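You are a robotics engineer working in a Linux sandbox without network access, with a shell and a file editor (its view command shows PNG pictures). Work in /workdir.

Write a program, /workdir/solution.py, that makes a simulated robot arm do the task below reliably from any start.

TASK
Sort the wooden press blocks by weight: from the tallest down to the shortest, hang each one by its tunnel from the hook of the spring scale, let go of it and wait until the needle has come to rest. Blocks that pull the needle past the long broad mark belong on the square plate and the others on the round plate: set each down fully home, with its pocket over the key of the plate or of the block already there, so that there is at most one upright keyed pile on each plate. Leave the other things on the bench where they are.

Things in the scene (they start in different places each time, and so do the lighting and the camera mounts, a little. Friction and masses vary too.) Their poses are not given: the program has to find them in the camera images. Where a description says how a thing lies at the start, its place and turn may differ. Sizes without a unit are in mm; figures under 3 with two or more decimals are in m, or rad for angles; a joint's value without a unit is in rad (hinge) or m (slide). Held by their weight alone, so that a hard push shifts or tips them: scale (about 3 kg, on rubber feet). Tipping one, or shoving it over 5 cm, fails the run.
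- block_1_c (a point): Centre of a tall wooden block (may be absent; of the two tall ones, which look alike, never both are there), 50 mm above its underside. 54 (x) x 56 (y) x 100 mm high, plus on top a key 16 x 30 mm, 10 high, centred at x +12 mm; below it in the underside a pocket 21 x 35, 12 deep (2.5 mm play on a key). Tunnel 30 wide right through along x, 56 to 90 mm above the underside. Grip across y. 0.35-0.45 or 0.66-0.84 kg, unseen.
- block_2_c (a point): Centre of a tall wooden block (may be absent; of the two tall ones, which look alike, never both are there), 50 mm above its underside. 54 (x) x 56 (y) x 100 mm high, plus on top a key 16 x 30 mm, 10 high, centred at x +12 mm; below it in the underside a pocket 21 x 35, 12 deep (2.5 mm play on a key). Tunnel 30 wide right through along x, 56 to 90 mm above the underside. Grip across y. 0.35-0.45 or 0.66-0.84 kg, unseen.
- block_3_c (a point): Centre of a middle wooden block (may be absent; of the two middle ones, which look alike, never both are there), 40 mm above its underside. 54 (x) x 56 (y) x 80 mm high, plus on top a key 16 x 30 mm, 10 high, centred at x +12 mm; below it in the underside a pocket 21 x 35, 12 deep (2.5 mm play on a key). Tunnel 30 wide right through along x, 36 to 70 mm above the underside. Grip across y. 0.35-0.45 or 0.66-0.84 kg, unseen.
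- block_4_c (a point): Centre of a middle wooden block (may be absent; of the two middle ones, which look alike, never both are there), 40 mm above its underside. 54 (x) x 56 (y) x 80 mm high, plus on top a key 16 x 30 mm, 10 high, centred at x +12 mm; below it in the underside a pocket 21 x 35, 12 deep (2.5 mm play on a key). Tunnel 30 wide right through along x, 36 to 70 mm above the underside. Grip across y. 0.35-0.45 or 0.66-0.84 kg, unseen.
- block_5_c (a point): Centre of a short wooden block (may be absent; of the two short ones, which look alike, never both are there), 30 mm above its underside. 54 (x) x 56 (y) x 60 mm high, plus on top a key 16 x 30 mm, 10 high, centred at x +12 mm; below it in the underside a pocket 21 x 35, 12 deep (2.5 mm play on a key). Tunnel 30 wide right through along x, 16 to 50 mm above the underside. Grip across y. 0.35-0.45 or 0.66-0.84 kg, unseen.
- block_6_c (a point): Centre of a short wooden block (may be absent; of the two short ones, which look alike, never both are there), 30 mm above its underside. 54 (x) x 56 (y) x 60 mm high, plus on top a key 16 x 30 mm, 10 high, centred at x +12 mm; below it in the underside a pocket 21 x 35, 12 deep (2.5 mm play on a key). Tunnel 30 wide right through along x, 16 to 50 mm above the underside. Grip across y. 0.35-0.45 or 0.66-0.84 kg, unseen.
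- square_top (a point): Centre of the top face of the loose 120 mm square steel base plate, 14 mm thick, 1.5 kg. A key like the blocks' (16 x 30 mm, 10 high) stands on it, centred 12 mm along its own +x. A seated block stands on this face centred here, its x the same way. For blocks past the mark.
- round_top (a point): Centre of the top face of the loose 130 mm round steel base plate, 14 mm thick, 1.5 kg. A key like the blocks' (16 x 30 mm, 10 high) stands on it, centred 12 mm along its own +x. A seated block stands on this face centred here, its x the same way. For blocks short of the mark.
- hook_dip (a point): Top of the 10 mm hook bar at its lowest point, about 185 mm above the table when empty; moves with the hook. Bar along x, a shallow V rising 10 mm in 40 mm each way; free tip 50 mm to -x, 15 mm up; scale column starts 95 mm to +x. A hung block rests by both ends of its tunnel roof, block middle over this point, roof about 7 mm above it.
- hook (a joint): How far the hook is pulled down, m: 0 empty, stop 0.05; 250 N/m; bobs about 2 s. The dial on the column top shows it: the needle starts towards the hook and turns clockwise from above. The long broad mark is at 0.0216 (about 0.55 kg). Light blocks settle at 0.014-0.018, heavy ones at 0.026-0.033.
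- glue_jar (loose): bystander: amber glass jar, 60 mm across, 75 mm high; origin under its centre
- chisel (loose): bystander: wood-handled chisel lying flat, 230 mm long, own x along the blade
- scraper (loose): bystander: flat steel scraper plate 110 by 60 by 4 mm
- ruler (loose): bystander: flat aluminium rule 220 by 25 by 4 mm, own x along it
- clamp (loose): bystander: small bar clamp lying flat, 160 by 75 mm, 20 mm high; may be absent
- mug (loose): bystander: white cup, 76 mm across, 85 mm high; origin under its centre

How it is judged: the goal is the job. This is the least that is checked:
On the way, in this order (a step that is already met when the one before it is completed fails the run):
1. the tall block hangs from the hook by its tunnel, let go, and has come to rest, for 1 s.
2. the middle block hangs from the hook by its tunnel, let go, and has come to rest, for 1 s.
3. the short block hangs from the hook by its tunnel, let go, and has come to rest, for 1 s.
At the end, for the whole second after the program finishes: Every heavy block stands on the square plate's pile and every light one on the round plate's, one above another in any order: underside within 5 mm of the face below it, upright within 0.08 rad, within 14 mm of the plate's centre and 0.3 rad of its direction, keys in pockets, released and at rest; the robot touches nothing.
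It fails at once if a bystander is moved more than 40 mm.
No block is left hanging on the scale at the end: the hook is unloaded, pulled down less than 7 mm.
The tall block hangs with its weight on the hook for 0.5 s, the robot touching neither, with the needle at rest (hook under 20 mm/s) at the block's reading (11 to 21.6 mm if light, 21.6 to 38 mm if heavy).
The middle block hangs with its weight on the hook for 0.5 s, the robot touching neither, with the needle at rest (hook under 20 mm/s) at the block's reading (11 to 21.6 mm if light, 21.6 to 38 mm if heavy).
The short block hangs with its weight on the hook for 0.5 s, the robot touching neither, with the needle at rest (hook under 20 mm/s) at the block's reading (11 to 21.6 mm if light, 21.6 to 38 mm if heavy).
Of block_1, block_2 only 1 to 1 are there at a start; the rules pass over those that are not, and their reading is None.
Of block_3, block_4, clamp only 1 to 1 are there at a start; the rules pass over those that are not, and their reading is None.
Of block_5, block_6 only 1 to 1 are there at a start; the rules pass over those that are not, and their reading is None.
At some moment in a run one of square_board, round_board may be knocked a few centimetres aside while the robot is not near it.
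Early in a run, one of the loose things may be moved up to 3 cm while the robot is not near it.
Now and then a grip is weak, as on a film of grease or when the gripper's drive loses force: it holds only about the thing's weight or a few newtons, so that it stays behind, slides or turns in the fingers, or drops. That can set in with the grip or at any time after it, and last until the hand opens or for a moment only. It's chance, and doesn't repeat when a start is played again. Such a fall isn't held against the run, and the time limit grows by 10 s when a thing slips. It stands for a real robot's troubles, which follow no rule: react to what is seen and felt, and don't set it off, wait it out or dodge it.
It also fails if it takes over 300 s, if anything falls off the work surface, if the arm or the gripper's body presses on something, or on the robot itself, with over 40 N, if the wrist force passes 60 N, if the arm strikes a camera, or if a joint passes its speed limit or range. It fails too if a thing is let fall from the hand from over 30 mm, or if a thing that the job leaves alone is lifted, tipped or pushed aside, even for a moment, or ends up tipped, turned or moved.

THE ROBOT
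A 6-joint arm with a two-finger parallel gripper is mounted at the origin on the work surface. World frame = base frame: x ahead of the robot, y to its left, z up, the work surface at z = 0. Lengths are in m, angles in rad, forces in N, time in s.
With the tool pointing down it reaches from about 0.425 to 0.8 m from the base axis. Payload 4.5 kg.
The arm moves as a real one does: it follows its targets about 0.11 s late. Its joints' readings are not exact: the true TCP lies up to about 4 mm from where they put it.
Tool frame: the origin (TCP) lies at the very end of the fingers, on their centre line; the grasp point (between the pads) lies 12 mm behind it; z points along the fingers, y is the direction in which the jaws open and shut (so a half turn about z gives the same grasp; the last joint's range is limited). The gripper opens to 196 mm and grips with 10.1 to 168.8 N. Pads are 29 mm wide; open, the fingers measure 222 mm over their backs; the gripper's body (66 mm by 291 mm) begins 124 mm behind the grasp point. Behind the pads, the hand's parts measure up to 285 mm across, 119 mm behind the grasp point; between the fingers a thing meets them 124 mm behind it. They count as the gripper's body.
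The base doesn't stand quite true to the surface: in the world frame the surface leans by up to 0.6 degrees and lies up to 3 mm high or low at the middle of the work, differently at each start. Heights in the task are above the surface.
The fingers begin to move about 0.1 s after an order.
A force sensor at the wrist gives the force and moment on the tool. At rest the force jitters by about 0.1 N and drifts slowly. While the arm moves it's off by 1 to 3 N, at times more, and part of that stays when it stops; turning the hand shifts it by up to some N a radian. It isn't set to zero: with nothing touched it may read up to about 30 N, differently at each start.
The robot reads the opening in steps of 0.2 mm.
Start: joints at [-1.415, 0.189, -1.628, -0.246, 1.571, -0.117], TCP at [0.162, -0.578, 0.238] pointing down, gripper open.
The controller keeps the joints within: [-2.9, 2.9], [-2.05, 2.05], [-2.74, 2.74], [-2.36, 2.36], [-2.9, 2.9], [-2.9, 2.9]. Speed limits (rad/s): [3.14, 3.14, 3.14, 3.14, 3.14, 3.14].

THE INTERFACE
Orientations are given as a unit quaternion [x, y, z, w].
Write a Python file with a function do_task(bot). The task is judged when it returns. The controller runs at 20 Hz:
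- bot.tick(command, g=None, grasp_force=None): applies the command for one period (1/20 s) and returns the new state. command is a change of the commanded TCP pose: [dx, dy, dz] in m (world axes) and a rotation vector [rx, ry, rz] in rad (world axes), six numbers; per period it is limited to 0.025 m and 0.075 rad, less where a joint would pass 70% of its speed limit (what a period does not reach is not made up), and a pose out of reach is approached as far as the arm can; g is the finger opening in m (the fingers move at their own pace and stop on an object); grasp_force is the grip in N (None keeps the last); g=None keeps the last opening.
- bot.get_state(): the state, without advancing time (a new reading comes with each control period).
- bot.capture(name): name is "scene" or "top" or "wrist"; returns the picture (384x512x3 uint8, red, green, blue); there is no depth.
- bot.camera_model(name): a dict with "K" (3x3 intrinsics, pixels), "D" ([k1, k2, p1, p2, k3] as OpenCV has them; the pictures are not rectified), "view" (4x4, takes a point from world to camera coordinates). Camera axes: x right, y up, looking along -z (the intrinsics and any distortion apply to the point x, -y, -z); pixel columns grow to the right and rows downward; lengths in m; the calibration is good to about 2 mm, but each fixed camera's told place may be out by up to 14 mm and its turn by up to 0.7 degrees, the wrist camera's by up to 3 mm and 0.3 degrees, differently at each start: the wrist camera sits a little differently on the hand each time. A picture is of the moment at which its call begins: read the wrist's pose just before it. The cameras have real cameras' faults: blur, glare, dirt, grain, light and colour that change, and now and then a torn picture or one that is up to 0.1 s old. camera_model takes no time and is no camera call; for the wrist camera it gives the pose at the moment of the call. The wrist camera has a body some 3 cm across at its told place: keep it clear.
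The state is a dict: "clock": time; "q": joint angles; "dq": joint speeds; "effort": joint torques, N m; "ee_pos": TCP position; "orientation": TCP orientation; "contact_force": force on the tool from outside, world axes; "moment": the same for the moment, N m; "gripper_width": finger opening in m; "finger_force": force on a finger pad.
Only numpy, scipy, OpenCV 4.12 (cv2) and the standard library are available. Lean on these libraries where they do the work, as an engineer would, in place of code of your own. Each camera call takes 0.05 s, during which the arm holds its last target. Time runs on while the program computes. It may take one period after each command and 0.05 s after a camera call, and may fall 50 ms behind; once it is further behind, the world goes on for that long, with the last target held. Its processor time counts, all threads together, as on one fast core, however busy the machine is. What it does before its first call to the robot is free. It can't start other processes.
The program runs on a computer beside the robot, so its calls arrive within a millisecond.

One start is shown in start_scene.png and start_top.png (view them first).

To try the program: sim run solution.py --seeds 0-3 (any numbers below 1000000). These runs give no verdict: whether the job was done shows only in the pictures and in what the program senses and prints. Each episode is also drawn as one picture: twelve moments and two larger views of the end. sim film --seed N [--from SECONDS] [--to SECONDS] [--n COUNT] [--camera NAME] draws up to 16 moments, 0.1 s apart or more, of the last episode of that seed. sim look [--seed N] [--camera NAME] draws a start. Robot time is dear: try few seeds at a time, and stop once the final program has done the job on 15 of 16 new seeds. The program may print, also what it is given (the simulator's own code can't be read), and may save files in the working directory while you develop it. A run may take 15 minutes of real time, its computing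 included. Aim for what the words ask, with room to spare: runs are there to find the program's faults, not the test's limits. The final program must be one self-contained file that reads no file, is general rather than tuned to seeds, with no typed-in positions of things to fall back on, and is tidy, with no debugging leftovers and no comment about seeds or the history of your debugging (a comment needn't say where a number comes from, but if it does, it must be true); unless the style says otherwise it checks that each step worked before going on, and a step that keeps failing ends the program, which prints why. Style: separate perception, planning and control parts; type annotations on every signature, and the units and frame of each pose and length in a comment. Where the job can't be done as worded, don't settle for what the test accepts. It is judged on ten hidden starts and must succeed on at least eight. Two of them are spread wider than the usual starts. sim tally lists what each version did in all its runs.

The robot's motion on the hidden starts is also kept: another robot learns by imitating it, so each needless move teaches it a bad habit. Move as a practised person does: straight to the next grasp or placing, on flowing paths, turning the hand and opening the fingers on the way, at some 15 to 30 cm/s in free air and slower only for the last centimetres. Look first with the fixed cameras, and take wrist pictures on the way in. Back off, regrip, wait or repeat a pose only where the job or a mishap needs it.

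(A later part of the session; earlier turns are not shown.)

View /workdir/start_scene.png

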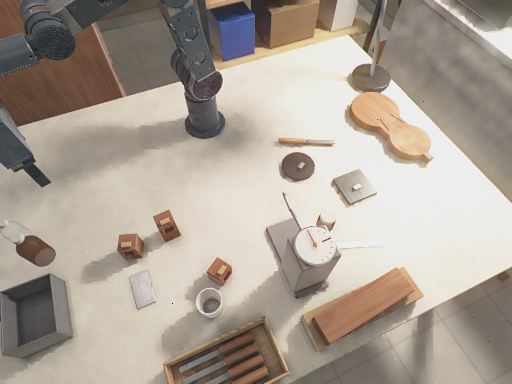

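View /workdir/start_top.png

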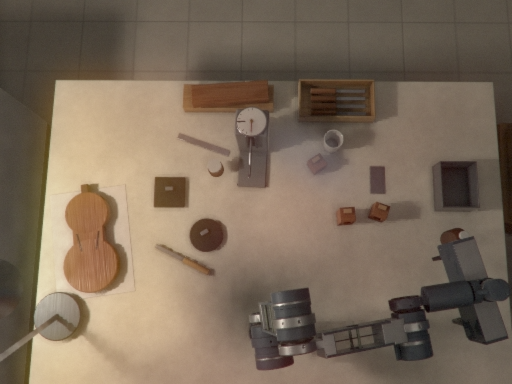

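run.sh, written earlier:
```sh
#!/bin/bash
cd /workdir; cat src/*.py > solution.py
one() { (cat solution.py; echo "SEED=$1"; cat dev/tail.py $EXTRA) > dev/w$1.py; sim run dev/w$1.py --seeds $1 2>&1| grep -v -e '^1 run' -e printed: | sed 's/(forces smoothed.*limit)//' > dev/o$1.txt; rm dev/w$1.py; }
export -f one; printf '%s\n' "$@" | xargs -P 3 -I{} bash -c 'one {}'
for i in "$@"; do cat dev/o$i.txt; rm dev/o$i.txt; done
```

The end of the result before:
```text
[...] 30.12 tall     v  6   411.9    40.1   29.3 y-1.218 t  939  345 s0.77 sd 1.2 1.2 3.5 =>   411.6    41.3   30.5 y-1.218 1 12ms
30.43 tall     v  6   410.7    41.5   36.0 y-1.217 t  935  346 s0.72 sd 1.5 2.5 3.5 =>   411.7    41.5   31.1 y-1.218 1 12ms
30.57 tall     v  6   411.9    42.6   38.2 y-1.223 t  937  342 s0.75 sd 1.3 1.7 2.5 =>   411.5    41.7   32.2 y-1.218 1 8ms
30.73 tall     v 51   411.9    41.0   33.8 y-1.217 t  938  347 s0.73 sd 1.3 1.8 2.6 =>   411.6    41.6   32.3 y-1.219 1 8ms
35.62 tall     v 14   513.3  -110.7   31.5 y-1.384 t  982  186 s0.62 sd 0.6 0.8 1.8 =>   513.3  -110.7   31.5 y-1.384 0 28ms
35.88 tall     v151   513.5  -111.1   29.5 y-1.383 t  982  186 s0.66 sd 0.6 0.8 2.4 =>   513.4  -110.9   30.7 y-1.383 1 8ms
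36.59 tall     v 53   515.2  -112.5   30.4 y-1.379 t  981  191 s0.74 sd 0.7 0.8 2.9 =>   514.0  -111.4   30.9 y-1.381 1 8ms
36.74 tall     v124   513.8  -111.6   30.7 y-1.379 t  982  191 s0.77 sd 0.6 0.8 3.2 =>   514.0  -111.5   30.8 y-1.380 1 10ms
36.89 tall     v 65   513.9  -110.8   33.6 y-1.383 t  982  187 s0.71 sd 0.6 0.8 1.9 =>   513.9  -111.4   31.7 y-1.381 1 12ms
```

```bash
cd /workdir; PYTHONPATH=dev python3 - <<'E'
from ed import sub
sub('src/d_world.py',('        """Settle which of a block\'s four','        best = max(fits, key=lambda fit: fit.evidence)'),
'''        """Settle which of a block's faces is which, from its key and tunnel in a view past screens (world frame)."""
        ends = [self.pose, self.pose @ make_pose(self.shape.height * Z, np.pi * X)][:1 + (abs(self.pose[2, 2]) < 0.5)]
        fits = [locate(view, self.shape, [end @ make_pose(turn=angle * Z)], 0.008, self.freedom, screens)
                for end in ends for angle in full_turn(4)]
''')
sub('src/e_plan.py',"def parking_poses(",'''def can_stand_up(shape: Shape, lying: Pose, upright: Sequence[Pose], obstacles: Boxes) -> bool:
    """Whether one grip takes a block from a lying pose to any of some upright poses among obstacles (world frame)."""
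    grips = (grip for _, grip in possible_grips(shape, lying)
             if grip.hand[2, 2] < -0.7 and grip_clearance(grip, bench_route(lying), obstacles) > GOOD_GAP)
    return any(grip_clearance(grip, bench_route(pose), obstacles) > GOOD_GAP
               for grip in itertools.islice(grips, 4) for pose in upright)


def parking_poses(''',
("    places = [resting_poses","def hand_down"),
'''    places = [resting_poses(shape, hand[:3, 3] - 0.025 * Z, np.arctan2(hand[1, 0], hand[0, 0]) + PARKING_TURNS)
              for hand in distinct(itertools.islice(roomy, 120), 0.09)[:5]]
    for ways in places:
        yield from ways[0]
    for ways in places if block[2, 2] < 0.9 else ():
        yield from (pose for pose in itertools.chain(*ways[1:5]) if can_stand_up(shape, pose, ways[0], obstacles))


''')
E
cat > dev/t4.py <<'E'
exec(open('/workdir/dev/common.py').read())
rng=np.random.default_rng(0)
for seed,nm in (('21','tall'),('24','short'),('9','tall'),('20','tall')):
    ticks,shots,ev=load(seed)
    class B:
        i=0
        def camera_model(s,n): return shots[0 if n=='scene' else 3][2]
        def capture(s,n): s.i+=1; return img(seed,(0 if n=='scene' else 3)+s.i%3)
    J=Job.__new__(Job);J.bench=b=Bench(Eyes(B()));J.block=b.blocks[nm];J.hanging=False;J.pull=None;J.held=None
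    for trial in range(8):
        c=np.array([rng.uniform(.42,.55),rng.choice([-1,-1,1])*rng.uniform(.1,.2),0]);w=rng.integers(1,5)
        J.block.pose=resting_poses(J.block.shape,c,[rng.uniform(0,6.28)])[w][0]
        if trial==0 and seed=='21': J.block.pose=[e for e in ev if e['name']=='tall' and 11.5<shots[e['shot']][1]['clock']][0]['pose']
        s=f'{seed} {c[:2].round(2)} w{w}: '
        if gaps(J.block.solids(),b.solids(J.block)).min()<0: continue
        try:
            for n in range(4):
                t=time.time();J.grip=J.plan_grip(lambda _:J.to_hook())
                if J.direct: s+='DIRECT';break
                r=next(filter(J.fits,J.parking_routes()));J.block.pose=r[-1].pose;s+='%s up%.0f %.1fs -> '%(r[-1].pose[:2,3].round(2),r[-1].pose[2,2],time.time()-t)
        except Failure as f: s+=str(f)+' %.1fs'%(time.time()-t)
        print(s)
E
python3 dev/t4.py
```

```text
21 [ 0.5 -0.1] w2: [0.49 0.03] up0 1.6s -> [0.46 0.02] up1 0.4s -> DIRECT
21 [ 0.53 -0.16] w4: [ 0.54 -0.22] up1 0.3s -> DIRECT
21 [ 0.49 -0.18] w4: [ 0.55 -0.13] up0 1.1s -> [ 0.54 -0.14] up1 0.2s -> DIRECT
21 [ 0.53 -0.17] w1: [ 0.54 -0.16] up1 0.2s -> DIRECT
21 [ 0.53 -0.13] w3: [ 0.56 -0.12] up0 0.8s -> [ 0.56 -0.12] up1 0.4s -> DIRECT
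21 [ 0.42 -0.17] w1: [ 0.55 -0.15] up0 0.8s -> [ 0.54 -0.16] up1 0.2s -> DIRECT
21 [0.5 0.2] w2: [0.46 0.1 ] up1 0.2s -> DIRECT
24 [ 0.44 -0.15] w3: [ 0.42 -0.15] up0 1.2s -> [ 0.42 -0.16] up1 0.3s -> DIRECT
24 [ 0.49 -0.16] w2: [ 0.42 -0.14] up1 0.2s -> DIRECT
24 [ 0.47 -0.12] w4: [ 0.43 -0.11] up0 1.6s -> [ 0.42 -0.14] up1 0.2s -> DIRECT
24 [ 0.43 -0.18] w4: [ 0.42 -0.14] up1 0.3s -> DIRECT
9 [ 0.47 -0.16] w1: [ 0.3  -0.34] up1 0.3s -> DIRECT
9 [ 0.48 -0.15] w4: [ 0.3  -0.34] up1 0.2s -> DIRECT
9 [ 0.5  -0.19] w4: [ 0.3  -0.34] up1 0.2s -> DIRECT
9 [ 0.52 -0.15] w2: [ 0.26 -0.37] up0 0.9s -> [ 0.26 -0.36] up1 0.2s -> DIRECT
9 [ 0.47 -0.17] w3: [ 0.3  -0.34] up1 0.3s -> DIRECT
9 [ 0.43 -0.19] w3: [ 0.29 -0.29] up0 0.6s -> [ 0.3  -0.34] up1 0.2s -> DIRECT
9 [ 0.42 -0.2 ] w4: [ 0.34 -0.31] up0 0.6s -> [ 0.3  -0.34] up1 0.2s -> DIRECT
20 [ 0.44 -0.19] w4: [ 0.46 -0.2 ] up0 1.4s -> [ 0.44 -0.24] up1 0.2s -> DIRECT
20 [ 0.48 -0.18] w1: [ 0.44 -0.24] up1 0.3s -> DIRECT
20 [ 0.51 -0.18] w1: [ 0.45 -0.19] up0 0.6s -> [ 0.44 -0.24] up1 0.4s -> DIRECT
20 [ 0.54 -0.18] w1: [ 0.44 -0.24] up1 0.3s -> DIRECT
20 [ 0.46 -0.2 ] w2: [ 0.44 -0.24] up1 0.2s -> DIRECT
20 [ 0.45 -0.19] w1: [ 0.43 -0.19] up0 0.3s -> [ 0.44 -0.24] up1 0.4s -> DIRECT
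```

```bash
cd /workdir; rm data/r_*; dev/run.sh 30 31 32 33 34 35
```

```text
seed 30: ran (72.54 s, 2.54 s of it while the program computed)
  peaks : {'wrist_N': 12.54, 'joint_speed': 0.63}
      read 10.0+2.0 dz -4.0 tilt [ -7.92 -22.22]
    14.8 s, tall block: the block slid in the fingers.
      touch 17.7 True [1.09 0.28 0.71] F [-1.19 -0.81 11.95]
    The tall block pulls the hook down 28.6 mm; seated on the square plate.
      grip 18.6 [ 0. -0. -1.] [ 0. 10. 46.] 0.054 0.082
    22.2 s, middle block: the grip gave way.
      touch 22.6 False [-0.43 -0.48 -9.5 ] F [ 1.2  -3.26 -2.24]
      grip 23.7 [ 0. -0. -1.] [ 0. 10. 46.] 0.054 0.082
      touch 29.1 True [ 0.79 -1.42 -3.71] F [-1.53  3.18 14.89]
      parked 26.6 [ 0.32 -0.4  -0.  ]
      read 38.1+1.7 dz -0.8 tilt [-11.01  23.7 ]
      touch 45.3 True [ 0.99  0.11 -2.26] F [-1.66 -2.43 11.77]
    The middle block pulls the hook down 28.0 mm; seated on the square plate.
      grip 46.1 [ 0.    0.17 -0.98] [ 0.   12.08 26.18] 0.054 0.082
      touch 53.4 True [ 0.71 -0.59 -2.04] F [-5.01  5.22 20.42]
      parked 50.8 [ 0.34 -0.4  -0.  ]
      read 62.4+2.0 dz -1.1 tilt [-4.18 10.79]
      touch 70.0 True [ 0.62  0.21 -0.09] F [-1.98 -1.55 10.66]
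    The short block pulls the hook down 29.7 mm; seated on the square plate.
      WEAK 22.2 22.6 9
seed 30 drawn, picture: /workdir/pics/film_78_30.png
seed 31: ran (58.68 s, 1.32 s of it while the program computed)
  peaks : {'wrist_N': 11.0, 'joint_speed': 0.38}
    6.2 s, tall block: the block slipped out of the fingers.
      found 6.5 False [ 619.68 -185.79    3.7 ] [ 0.01 -0.01  1.  ]
      read 13.8+1.8 dz 0.2 tilt [0.05 5.59]
      touch 21.8 True [ 0.25  0.19 -0.81] F [-6.1  -3.29 11.92]
    The tall block pulls the hook down 30.6 mm; seated on the square plate.
      read 31.1+1.4 dz -0.3 tilt [ -1.42 -13.73]
      grip 32.5 [ 0.17  0.   -0.98] [-8.92  0.   46.18] 0.056 0.084
      touch 37.9 True [1.36 0.38 3.13] F [-1.59  0.11 10.95]
    The middle block pulls the hook down 14.0 mm; seated on the round plate.
      read 48.2+1.8 dz -1.0 tilt [ -5.14 -11.53]
      touch 56.1 True [ 0.87  0.55 -0.85] F [-2.27  0.06  7.18]
    The short block pulls the hook down 28.3 mm; seated on the square plate.
      WEAK 6.2 34.2 2
seed 31 drawn, picture: /workdir/pics/film_79_31.png
seed 32: ran (60.57 s, 1.77 s of it while the program computed)
  peaks : {'wrist_N': 19.94, 'joint_speed': 0.55}
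      grip 1.7 [ 0.  0. -1.] [ 0.  0. 66.] 0.056 0.07
      read 10.2+1.4 dz -2.5 tilt [-3.59  2.57]
      touch 16.8 True [ 0.67 -0.15  0.32] F [-4.7  -0.12 14.65]
    The tall block pulls the hook down 26.3 mm; seated on the square plate.
      grip 17.6 [ 0.    0.17 -0.98] [ 0.   12.08 46.18] 0.054 0.082
      touch 24.8 True [ 1.13 -1.71 -2.32] F [-3.55  2.14 19.08]
      parked 22.0 [ 0.36 -0.36  0.  ]
      read 34.2+1.9 dz -0.3 tilt [ -0.05 -15.75]
      touch 41.3 True [ 0.97  0.18 -1.91] F [-3.32  0.79 11.76]
    The middle block pulls the hook down 31.4 mm; seated on the square plate.
      read 49.7+1.4 dz -0.5 tilt [-1.6  18.47]
      grip 51.1 [-0.17  0.   -0.98] [-2.08  0.   26.18] 0.056 0.084
      touch 57.8 True [1.34 0.38 0.85] F [-3.   -1.15 18.08]
    The short block pulls the hook down 12.6 mm; seated on the round plate.
seed 32 drawn, picture: /workdir/pics/film_77_32.png
seed 33: ran (54.48 s, 1.32 s of it while the program computed)
  peaks : {'wrist_N': 13.26, 'joint_speed': 0.35}
      read 9.7+1.4 dz -3.2 tilt [ 10.1  -18.74]
    12.0 s, tall block: the grip gave way.
      touch 18.5 True [0.76 0.11 1.44] F [-3.1  -2.17 14.04]
    The tall block pulls the hook down 16.3 mm; seated on the round plate.
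      read 26.8+1.9 dz -0.4 tilt [18.07 14.35]
      touch 34.8 True [ 0.85  0.96 -1.19] F [-0.53 -1.57 13.53]
    The middle block pulls the hook down 30.9 mm; seated on the square plate.
      read 44.8+1.4 dz 0.2 tilt [15.46 20.83]
      touch 52.0 True [0.35 0.66 0.77] F [-2.62 -2.81 13.84]
    The short block pulls the hook down 27.1 mm; seated on the square plate.
      WEAK 12.0 14.3 14
seed 33 drawn, picture: /workdir/pics/film_80_33.png
seed 34: ran (47.21 s, 2.06 s of it while the program computed)
  peaks : {'wrist_N': 10.71, 'joint_speed': 0.4}
      read 9.8+1.4 dz 1.1 tilt [-6.47 13.93]
      touch 17.7 True [0.27 0.16 0.24] F [-5.85 -4.89 14.34]
    The tall block pulls the hook down 14.3 mm; seated on the round plate.
      read 27.6+1.7 dz 2.6 tilt [ 8.59 33.1 ]
      touch 34.9 True [-0.11 -0.74 -1.3 ] F [-2.04  5.99 18.54]
      parked 32.3 [ 0.34 -0.28 -0.  ]
      grip 35.9 [ 0. -0. -1.] [ 0. 10. 26.] 0.054 0.082
      touch 44.4 True [ 0.94  0.19 -0.57] F [-7.   -0.14 15.8 ]
    The short block pulls the hook down 32.6 mm; seated on the square plate.
seed 34 drawn, picture: /workdir/pics/film_81_34.png
seed 35: ran (52.26 s, 1.31 s of it while the program computed)
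  peaks : {'wrist_N': 10.47, 'joint_speed': 0.36}
      read 9.9+1.4 dz 1.7 tilt [8.37 1.96]
      touch 16.8 True [ 0.78  0.32 -0.59] F [ 0.79 -0.49  9.31]
    The tall block pulls the hook down 31.1 mm; seated on the square plate.
      read 25.8+1.4 dz 1.1 tilt [13.48 -4.22]
      touch 33.4 True [0.19 0.3  1.27] F [-1.08 -1.5   5.82]
    The middle block pulls the hook down 14.3 mm; seated on the round plate.
      read 42.3+1.4 dz 0.0 tilt [ 13.52 -48.51]
      touch 49.7 True [0.21 0.41 0.41] F [ 0.1  -0.63  5.54]
    The short block pulls the hook down 14.9 mm; seated on the round plate.
seed 35 drawn, picture: /workdir/pics/film_82_35.png
```

View /workdir/pics/film_78_30.png

View /workdir/pics/film_81_34.png

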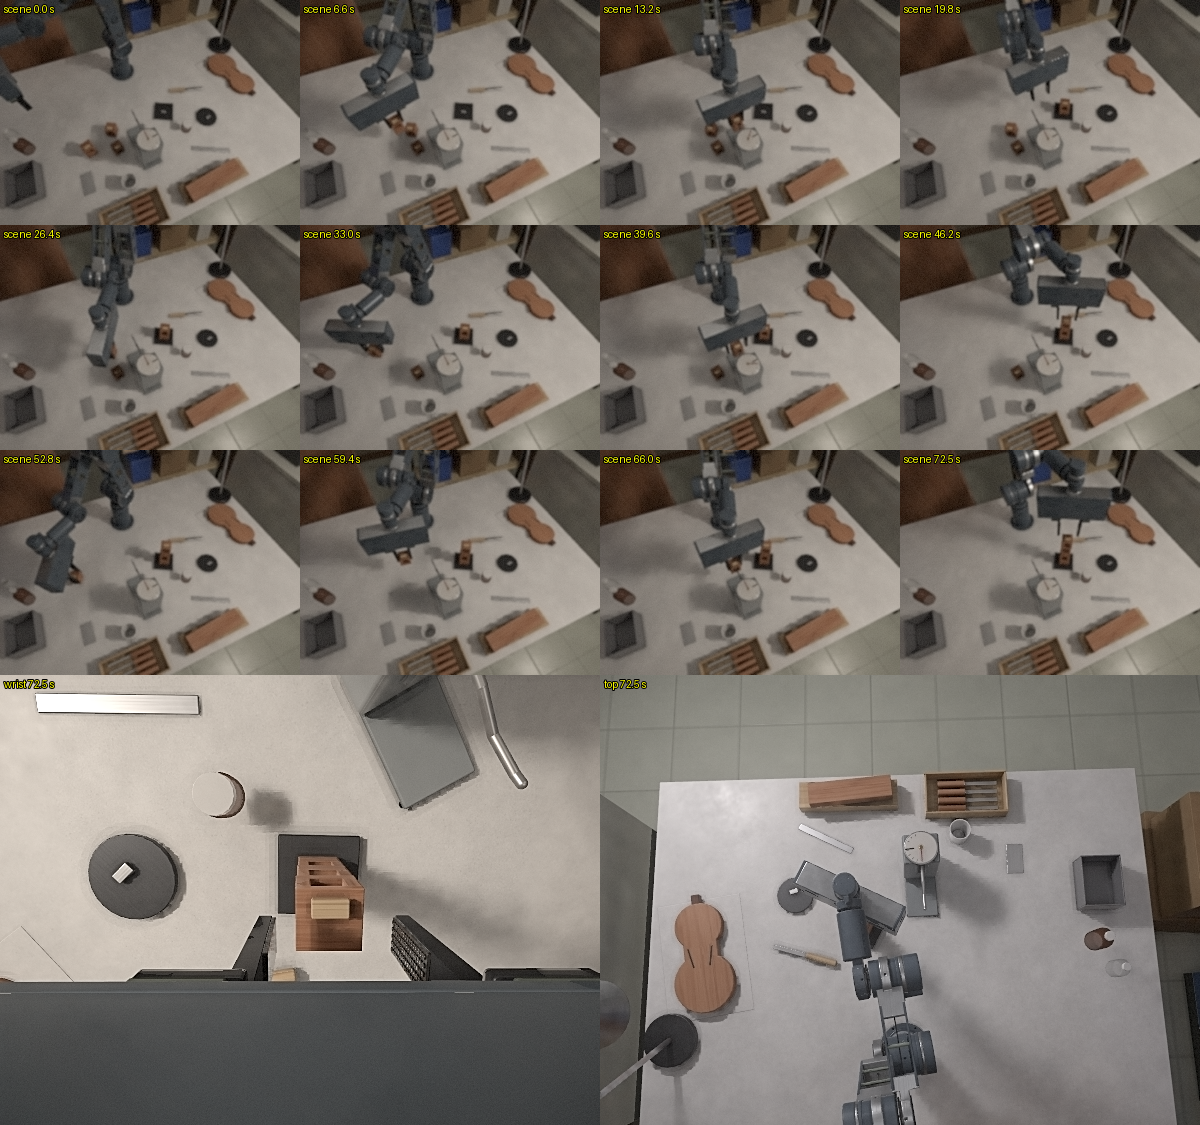

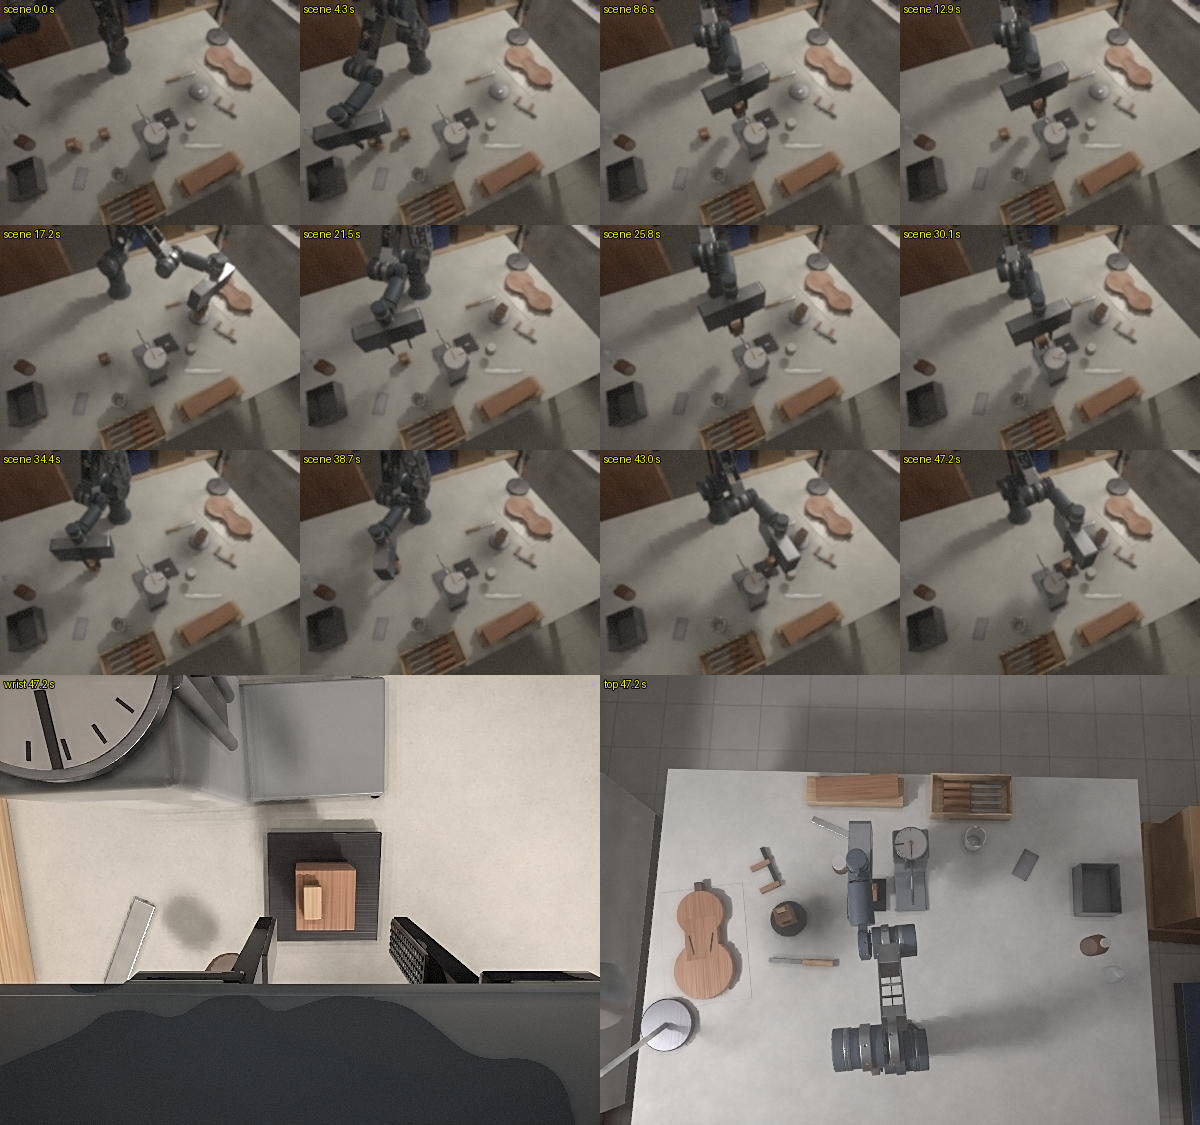

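```bash
cd /workdir; cat > dev/x_faults.py <<'E'
# development only: wrong survey names, false bumps and a wrong plate place
_bi=Bench.__init__
def _b(s,eyes):
    _bi(s,eyes); a,b=s.blocks['tall'],s.blocks['middle']
    s.blocks['tall'],s.blocks['middle']=b,a; a.shape,b.shape=b.shape,a.shape
    for t in (a,b): t.height_scores=dict(tall=.7,middle=.7,short=.5)
    b.height_scores['tall']+=.02
Bench.__init__=_b
_seat=Job.seat;_n=dict(seat=0,hang=0,t=None)
def _s(s):
    _n['seat']+=1
    if _n['seat']==1: p=s.pile()[-1]; p.pose=nudged(p.pose,(-.09,.07,0)); print('  plate shifted')
    if _n['seat']==3: _n['t']=s.arm.state['clock']+1.
    _seat(s)
Job.seat=_s
_hang=Job.hang
def _h(s):
    _n['hang']+=1;_n['job']=s
    _hang(s)
Job.hang=_h
_tick=_Rec.tick
def _t(s,c,g=None,f=None):
    st=_tick(s,c,g,f);j=_n.get('job')
    if _n['hang']==1 and _n['t'] is None and j.in_line_with_hook() and j.along_hook(j.block.pose)>-.07: _n['t']=st['clock']
    if _n['t'] and 0<=st['clock']-_n['t']<.09: st=dict(st,contact_force=np.array(st['contact_force'])+(-45,0,0))
    return st
_Rec.tick=_t
E
EXTRA=dev/x_faults.py dev/run.sh 35; EXTRA=dev/x_drop.py dev/run.sh 21 24
```

```text
seed 35: ran (57.16 s, 1.51 s of it while the program computed)
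  peaks : {'wrist_N': 13.1, 'joint_speed': 0.39}
      RENAMED
    9.1 s, tall block: the hand bumped into something.
      read 12.5+1.8 dz 1.1 tilt [10.91 -3.2 ]
      plate shifted
      touch 19.9 True [ 0.65  0.31 -1.49] F [-0.85  0.56  9.4 ]
    The tall block pulls the hook down 31.1 mm; seated on the square plate.
      read 28.9+2.0 dz 0.7 tilt [13.42 -7.59]
      touch 37.1 True [0.06 0.54 1.3 ] F [-1.34 -1.78  6.12]
    The middle block pulls the hook down 14.3 mm; seated on the round plate.
      read 46.1+1.4 dz 0.5 tilt [ 6.39 -7.06]
    50.7 s, short block: the hand bumped into something.
      touch 54.6 True [0.82 0.56 1.04] F [-1.56 -0.8  10.08]
    The short block pulls the hook down 14.9 mm; seated on the round plate.
seed 35 drawn, picture: /workdir/pics/film_83_35.png
seed 21: ran (59.18 s, 3.08 s of it while the program computed)
  peaks : {'wrist_N': 10.26, 'joint_speed': 0.59}
      DROP at 6.5 1
    6.7 s, tall block: the block slid in the fingers.
    6.8 s, tall block: the grip gave way.
    7.2 s, tall block: the block slipped out of the fingers.
      found 9.0 False [427.63  25.97  32.93] [-0.01  1.    0.  ]
      grip 9.0 [ 0.   -0.64 -0.77] [ 0.    2.29 40.81] 0.054 0.082
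      touch 19.6 True [ 0.29  0.28 -1.21] F [-3.25  0.18  8.25]
      parked 15.3 [ 0.58 -0.08  0.  ]
      grip 20.6 [ 0.34  0.   -0.94] [ 4.1   0.   66.72] 0.056 0.084
      read 29.3+2.6 dz 0.2 tilt [-4.6  47.41]
      touch 38.2 True [0.04 0.37 2.51] F [-0.7   0.14  4.99]
    The tall block pulls the hook down 14.0 mm; seated on the round plate.
      read 49.0+2.0 dz -1.6 tilt [15.31 40.58]
      touch 56.5 True [ 0.63 -0.14  1.08] F [-3.84 -1.8  14.28]
    The short block pulls the hook down 30.0 mm; seated on the square plate.
seed 21 drawn, picture: /workdir/pics/film_85_21.png
seed 24: ran (75.45 s, 14.15 s of it while the program computed)
  peaks : {'wrist_N': 12.01, 'joint_speed': 0.67}
    5.6 s, tall block: the grip gave way.
      touch 6.0 False [ -0.25  -0.12 -10.55] F [ 0.87 -0.99 -0.8 ]
      read 13.4+1.7 dz -1.7 tilt [-5.39 -5.04]
      touch 20.2 True [ 0.34 -0.02  0.93] F [-5.62 -2.29  9.61]
    The tall block pulls the hook down 13.7 mm; seated on the round plate.
      DROP at 26.5 4
    26.8 s, short block: the grip gave way.
    27.2 s, short block: the block slipped out of the fingers.
      found 29.0 False [436.79  97.23  42.51] [ 0.04 -1.   -0.06]
      grip 29.0 [-0.17  0.98  0.  ] [-2.08 11.82 35.  ] 0.06999999999999999 0.084
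    34.2 s, short block: the fingers did not close on the block.
      stopped to confirm 34.4 True
      found 34.7 False [448.74  85.8   14.87] [ 0.02 -1.   -0.01]
      grip 34.7 [ 0.    0.64 -0.77] [ 0.   -2.29 20.81] 0.054 0.068
      stopped to confirm 38.1 False
    38.6 s, short block: the block is not where it was seen.
      found 44.8 False [204.75 290.7   28.34] [-1.   -0.07  0.04]
      grip 44.8 [ 0.64  0.   -0.77] [ 7.71  0.   20.81] 0.056 0.084
      stopped to confirm 48.4 False
    48.9 s, short block: the block is not where it was seen.
      found 53.9 False [507.59 375.66  80.19] [ 0.3   0.01 -0.95]
      grip 53.9 [ 0.   -0.64  0.77] [ 0.    2.29 39.19] 0.054 0.082
      stopped to confirm 58.4 False
    58.9 s, short block: the block is not where it was seen.
      found 63.6 False [651.98 510.89  27.57] [ 0.02 -1.    0.02]
      grip 63.6 [ 0.    0.77 -0.64] [ 0.   -0.81 22.29] 0.054 0.082
      stopped to confirm 66.5 False
    67.0 s, short block: the block is not where it was seen.
      found 69.6 False [672.32 480.84  64.95] [ 0.28  0.03 -0.96]
      grip 69.6 [ 0.   -0.64  0.77] [ 0.    2.29 39.19] 0.054 0.082
      stopped to confirm 73.3 False
    73.8 s, short block: the block is not where it was seen.
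    Stopped: 5 times with the short block, the block is not where it was seen.
      WEAK 5.6 6.0 9
seed 24 drawn, picture: /workdir/pics/film_84_24.png
```

View /workdir/pics/film_84_24.png

```bash
cd /workdir; python3 dev/ev.py 24 25.5 39 | cut -c1-150
```

View /workdir/pics/a.png

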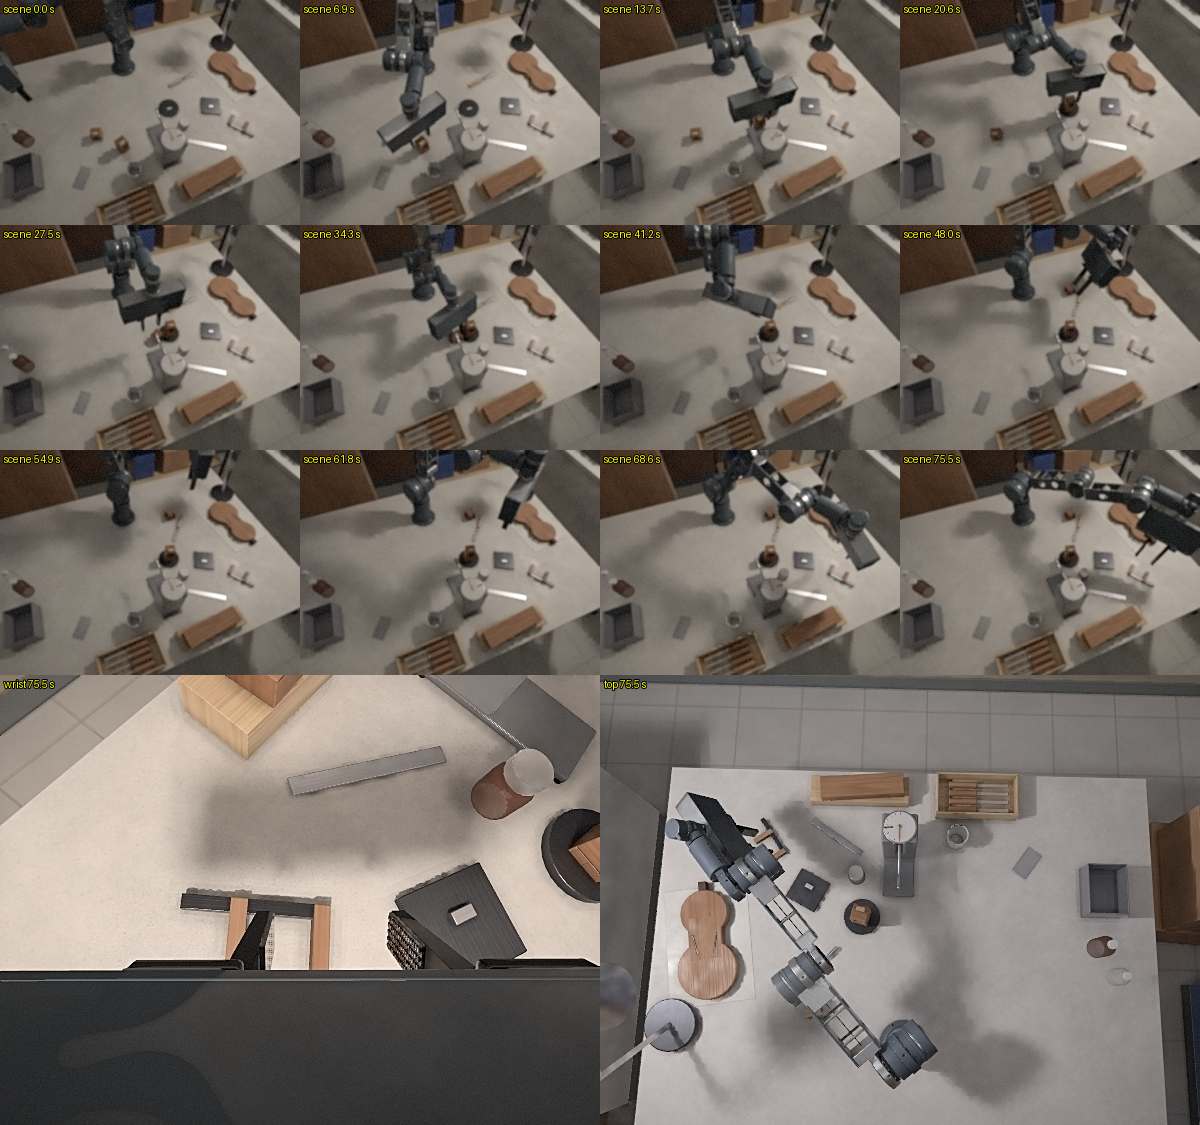

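```text
25.76 short  H v  0    -1.5    -0.1   27.2 y-0.003 t    4    7 s0.75 sd 0.6 0.6 1.3 =>    -1.3     0.2   27.2 y-0.007 1 8ms
25.76 scale    v252   566.9    21.7   -2.6 y 0.026 t   -0    0 s0.46 sd 1.6 2.4 1.8 =>   566.9    21.7   -2.6 y 0.026 0 35ms
26.06 short  H v  0    -1.5    -0.0   27.6 y-0.002 t    3    6 s0.77 sd 0.6 0.6 1.3 =>    -1.4     0.2   27.2 y-0.006 1 12ms
26.06 scale    v258 MISS =>   566.9    21.7   -2.6 y 0.026 0 40ms
26.36 short  H v  0    -1.6     0.1   27.6 y-0.001 t    4    4 s0.78 sd 0.6 0.6 1.3 =>    -1.4     0.2   27.3 y-0.005 1 12ms
26.36 scale    v259   567.6    19.6   -1.9 y 0.014 t    1    2 s0.41 sd 1.6 2.4 1.7 =>   567.3    20.5   -2.1 y 0.020 1 12ms
26.66 short  H v  0    -1.7     0.2   28.3 y-0.007 t   -0    3 s0.79 sd 0.6 0.6 1.2 =>    -1.5     0.1   27.5 y-0.005 1 12ms
26.66 scale    v258   568.2    20.3   -1.8 y 0.010 t    0    5 s0.42 sd 1.6 2.4 1.8 =>   567.7    20.4   -1.9 y 0.017 1 12ms
26.96 short  H v  0 MISS =>    -1.5     0.1   27.5 y-0.005 0 24ms
26.96 scale    v 86   568.2    19.6   -2.0 y 0.009 t    0   -4 s0.48 sd 1.6 1.7 1.8 =>   568.2    19.6   -2.0 y 0.009 0 36ms
27.11 short  H v  0 MISS =>    -1.5     0.1   27.5 y-0.005 0 20ms
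27.11 scale    v 15   568.6    23.6   -1.7 y 0.013 t    0   -7 s0.46 sd 1.6 1.5 1.8 =>   568.5    21.7   -1.8 y 0.011 1 12ms
27.86 short    v  3 MISS =>   452.5    18.8   -1.8 y 0.018 0 27ms
27.91 short    v  3 MISS =>   452.5    18.8   -1.8 y 0.018 0 27ms
27.96 short    v  3 MISS =>   452.5    18.8   -1.8 y 0.018 0 31ms
28.01 short    v  3 MISS =>   452.5    18.8   -1.8 y 0.018 0 30ms
30.96 short    v  1   439.5    96.0   40.3 y-2.764 t  368 -930 s0.68 sd 2.7 2.4 6.1 =>   439.5    96.0   40.3 y-2.764 0 16ms
30.96 tall     v  1   443.4   157.6   15.9 y-0.148 t   -3   -2 s0.80 sd 0.7 0.9 2.8 =>   443.4   157.6   15.9 y-0.148 0 11ms
31.26 short    v234   439.2    95.2   39.5 y-2.757 t  375 -927 s0.64 sd 2.6 2.4 5.9 =>   439.4    95.6   39.8 y-2.761 1 11ms
31.26 tall     v234   442.5   157.2   17.7 y-0.146 t    2   -3 s0.79 sd 0.8 1.1 2.9 =>   443.1   157.5   16.4 y-0.147 1 8ms
31.61 short    v254   438.4    97.5   41.0 y-2.784 t  351 -934 s0.58 sd 1.9 2.1 5.6 =>   438.5    96.6   39.4 y-2.770 1 8ms
31.61 tall     v254   442.3   156.5   18.4 y-0.147 t    1    1 s0.84 sd 0.8 1.0 2.4 =>   442.7   157.1   17.3 y-0.148 1 8ms
31.76 short    v164   438.3    98.3   40.0 y-2.789 t  346 -934 s0.60 sd 0.6 0.9 3.3 =>   438.4    97.8   39.7 y-2.778 1 8ms
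31.76 scale    v164   568.6    27.8   -1.3 y-0.000 t   -1   -4 s0.53 sd 1.5 1.6 2.1 =>   568.5    24.0   -1.5 y 0.007 1 12ms
34.71 short    v  2   448.6    85.8   15.1 y-3.035 t  107 -994 s0.65 sd 2.5 2.5 6.1 =>   448.6    85.8   15.1 y-3.035 0 20ms
34.76 short    v  2   448.8    85.9   14.9 y-3.042 t   99 -995 s0.70 sd 2.4 2.6 6.0 =>   448.7    85.8   14.9 y-3.039 1 8ms
35.35 short    v 11   448.3    88.9   17.5 y-3.050 t   92 -996 s0.62 sd 2.3 2.6 5.6 =>   448.6    87.0   16.1 y-3.043 1 8ms
35.35 tall     v 11   442.6   157.5   15.8 y-0.146 t   -4   -4 s0.84 sd 0.6 0.7 0.7 =>   442.6   157.4   16.1 y-0.147 1 8ms
35.65 short    v150 MISS =>   448.6    87.0   16.1 y-3.043 0 19ms
35.65 scale    v150   568.8    22.1   -0.9 y-0.011 t   -2    6 s0.42 sd 1.6 1.5 1.9 =>   568.6    23.4   -1.3 y 0.003 1 12ms
35.95 short    v105 MISS =>   448.6    87.0   16.1 y-3.043 0 20ms
35.95 tall     v105   443.2   157.6   14.5 y-0.146 t   -6    1 s0.78 sd 0.7 0.9 1.2 =>   442.8   157.4   15.7 y-0.147 1 12ms
36.25 short    v 37 MISS =>   448.6    87.0   16.1 y-3.043 0 27ms
36.25 scale    v 37 MISS =>   568.6    23.4   -1.3 y 0.003 1 32ms
36.55 short    v 35 MISS =>   448.6    87.0   16.1 y-3.043 0 28ms
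36.55 scale    v 35 MISS =>   568.6    23.4   -1.3 y 0.003 1 32ms
36.85 short    v 34 MISS =>   448.6    87.0   16.1 y-3.043 0 32ms
36.85 scale    v 34 MISS =>   568.6    23.4   -1.3 y 0.003 0 48ms
37.15 short    v 35 MISS =>   448.6    87.0   16.1 y-3.043 0 36ms
37.15 scale    v 35   568.0    28.7   -0.9 y-0.012 t   -7   -4 s0.42 sd 1.5 1.8 1.7 =>   568.4    24.8   -0.9 y 0.001 1 16ms
37.45 short    v 34 MISS =>   448.6    87.0   16.1 y-3.043 0 28ms
37.45 tall     v 34 MISS =>   442.8   157.4   15.7 y-0.147 0 32ms
37.90 short    v  8 MISS =>   448.6    87.0   16.1 y-3.043 0 28ms
37.90 tall     v  8 MISS =>   442.8   157.4   15.7 y-0.147 0 44ms
38.05 short    v 55 MISS =>   448.6    87.0   16.1 y-3.043 0 28ms
38.05 tall     v 55 MISS =>   442.8   157.4   15.7 y-0.147 0 36ms
38.60 short    v  5 MISS =>   448.6    87.0   16.1 y-3.043 0 28ms
38.65 short    v  5 MISS =>   448.6    87.0   16.1 y-3.043 0 28ms
38.70 short    v  5 MISS =>   448.6    87.0   16.1 y-3.043 0 24ms
38.75 short    v  5 MISS =>   448.6    87.0   16.1 y-3.043 0 32ms
```

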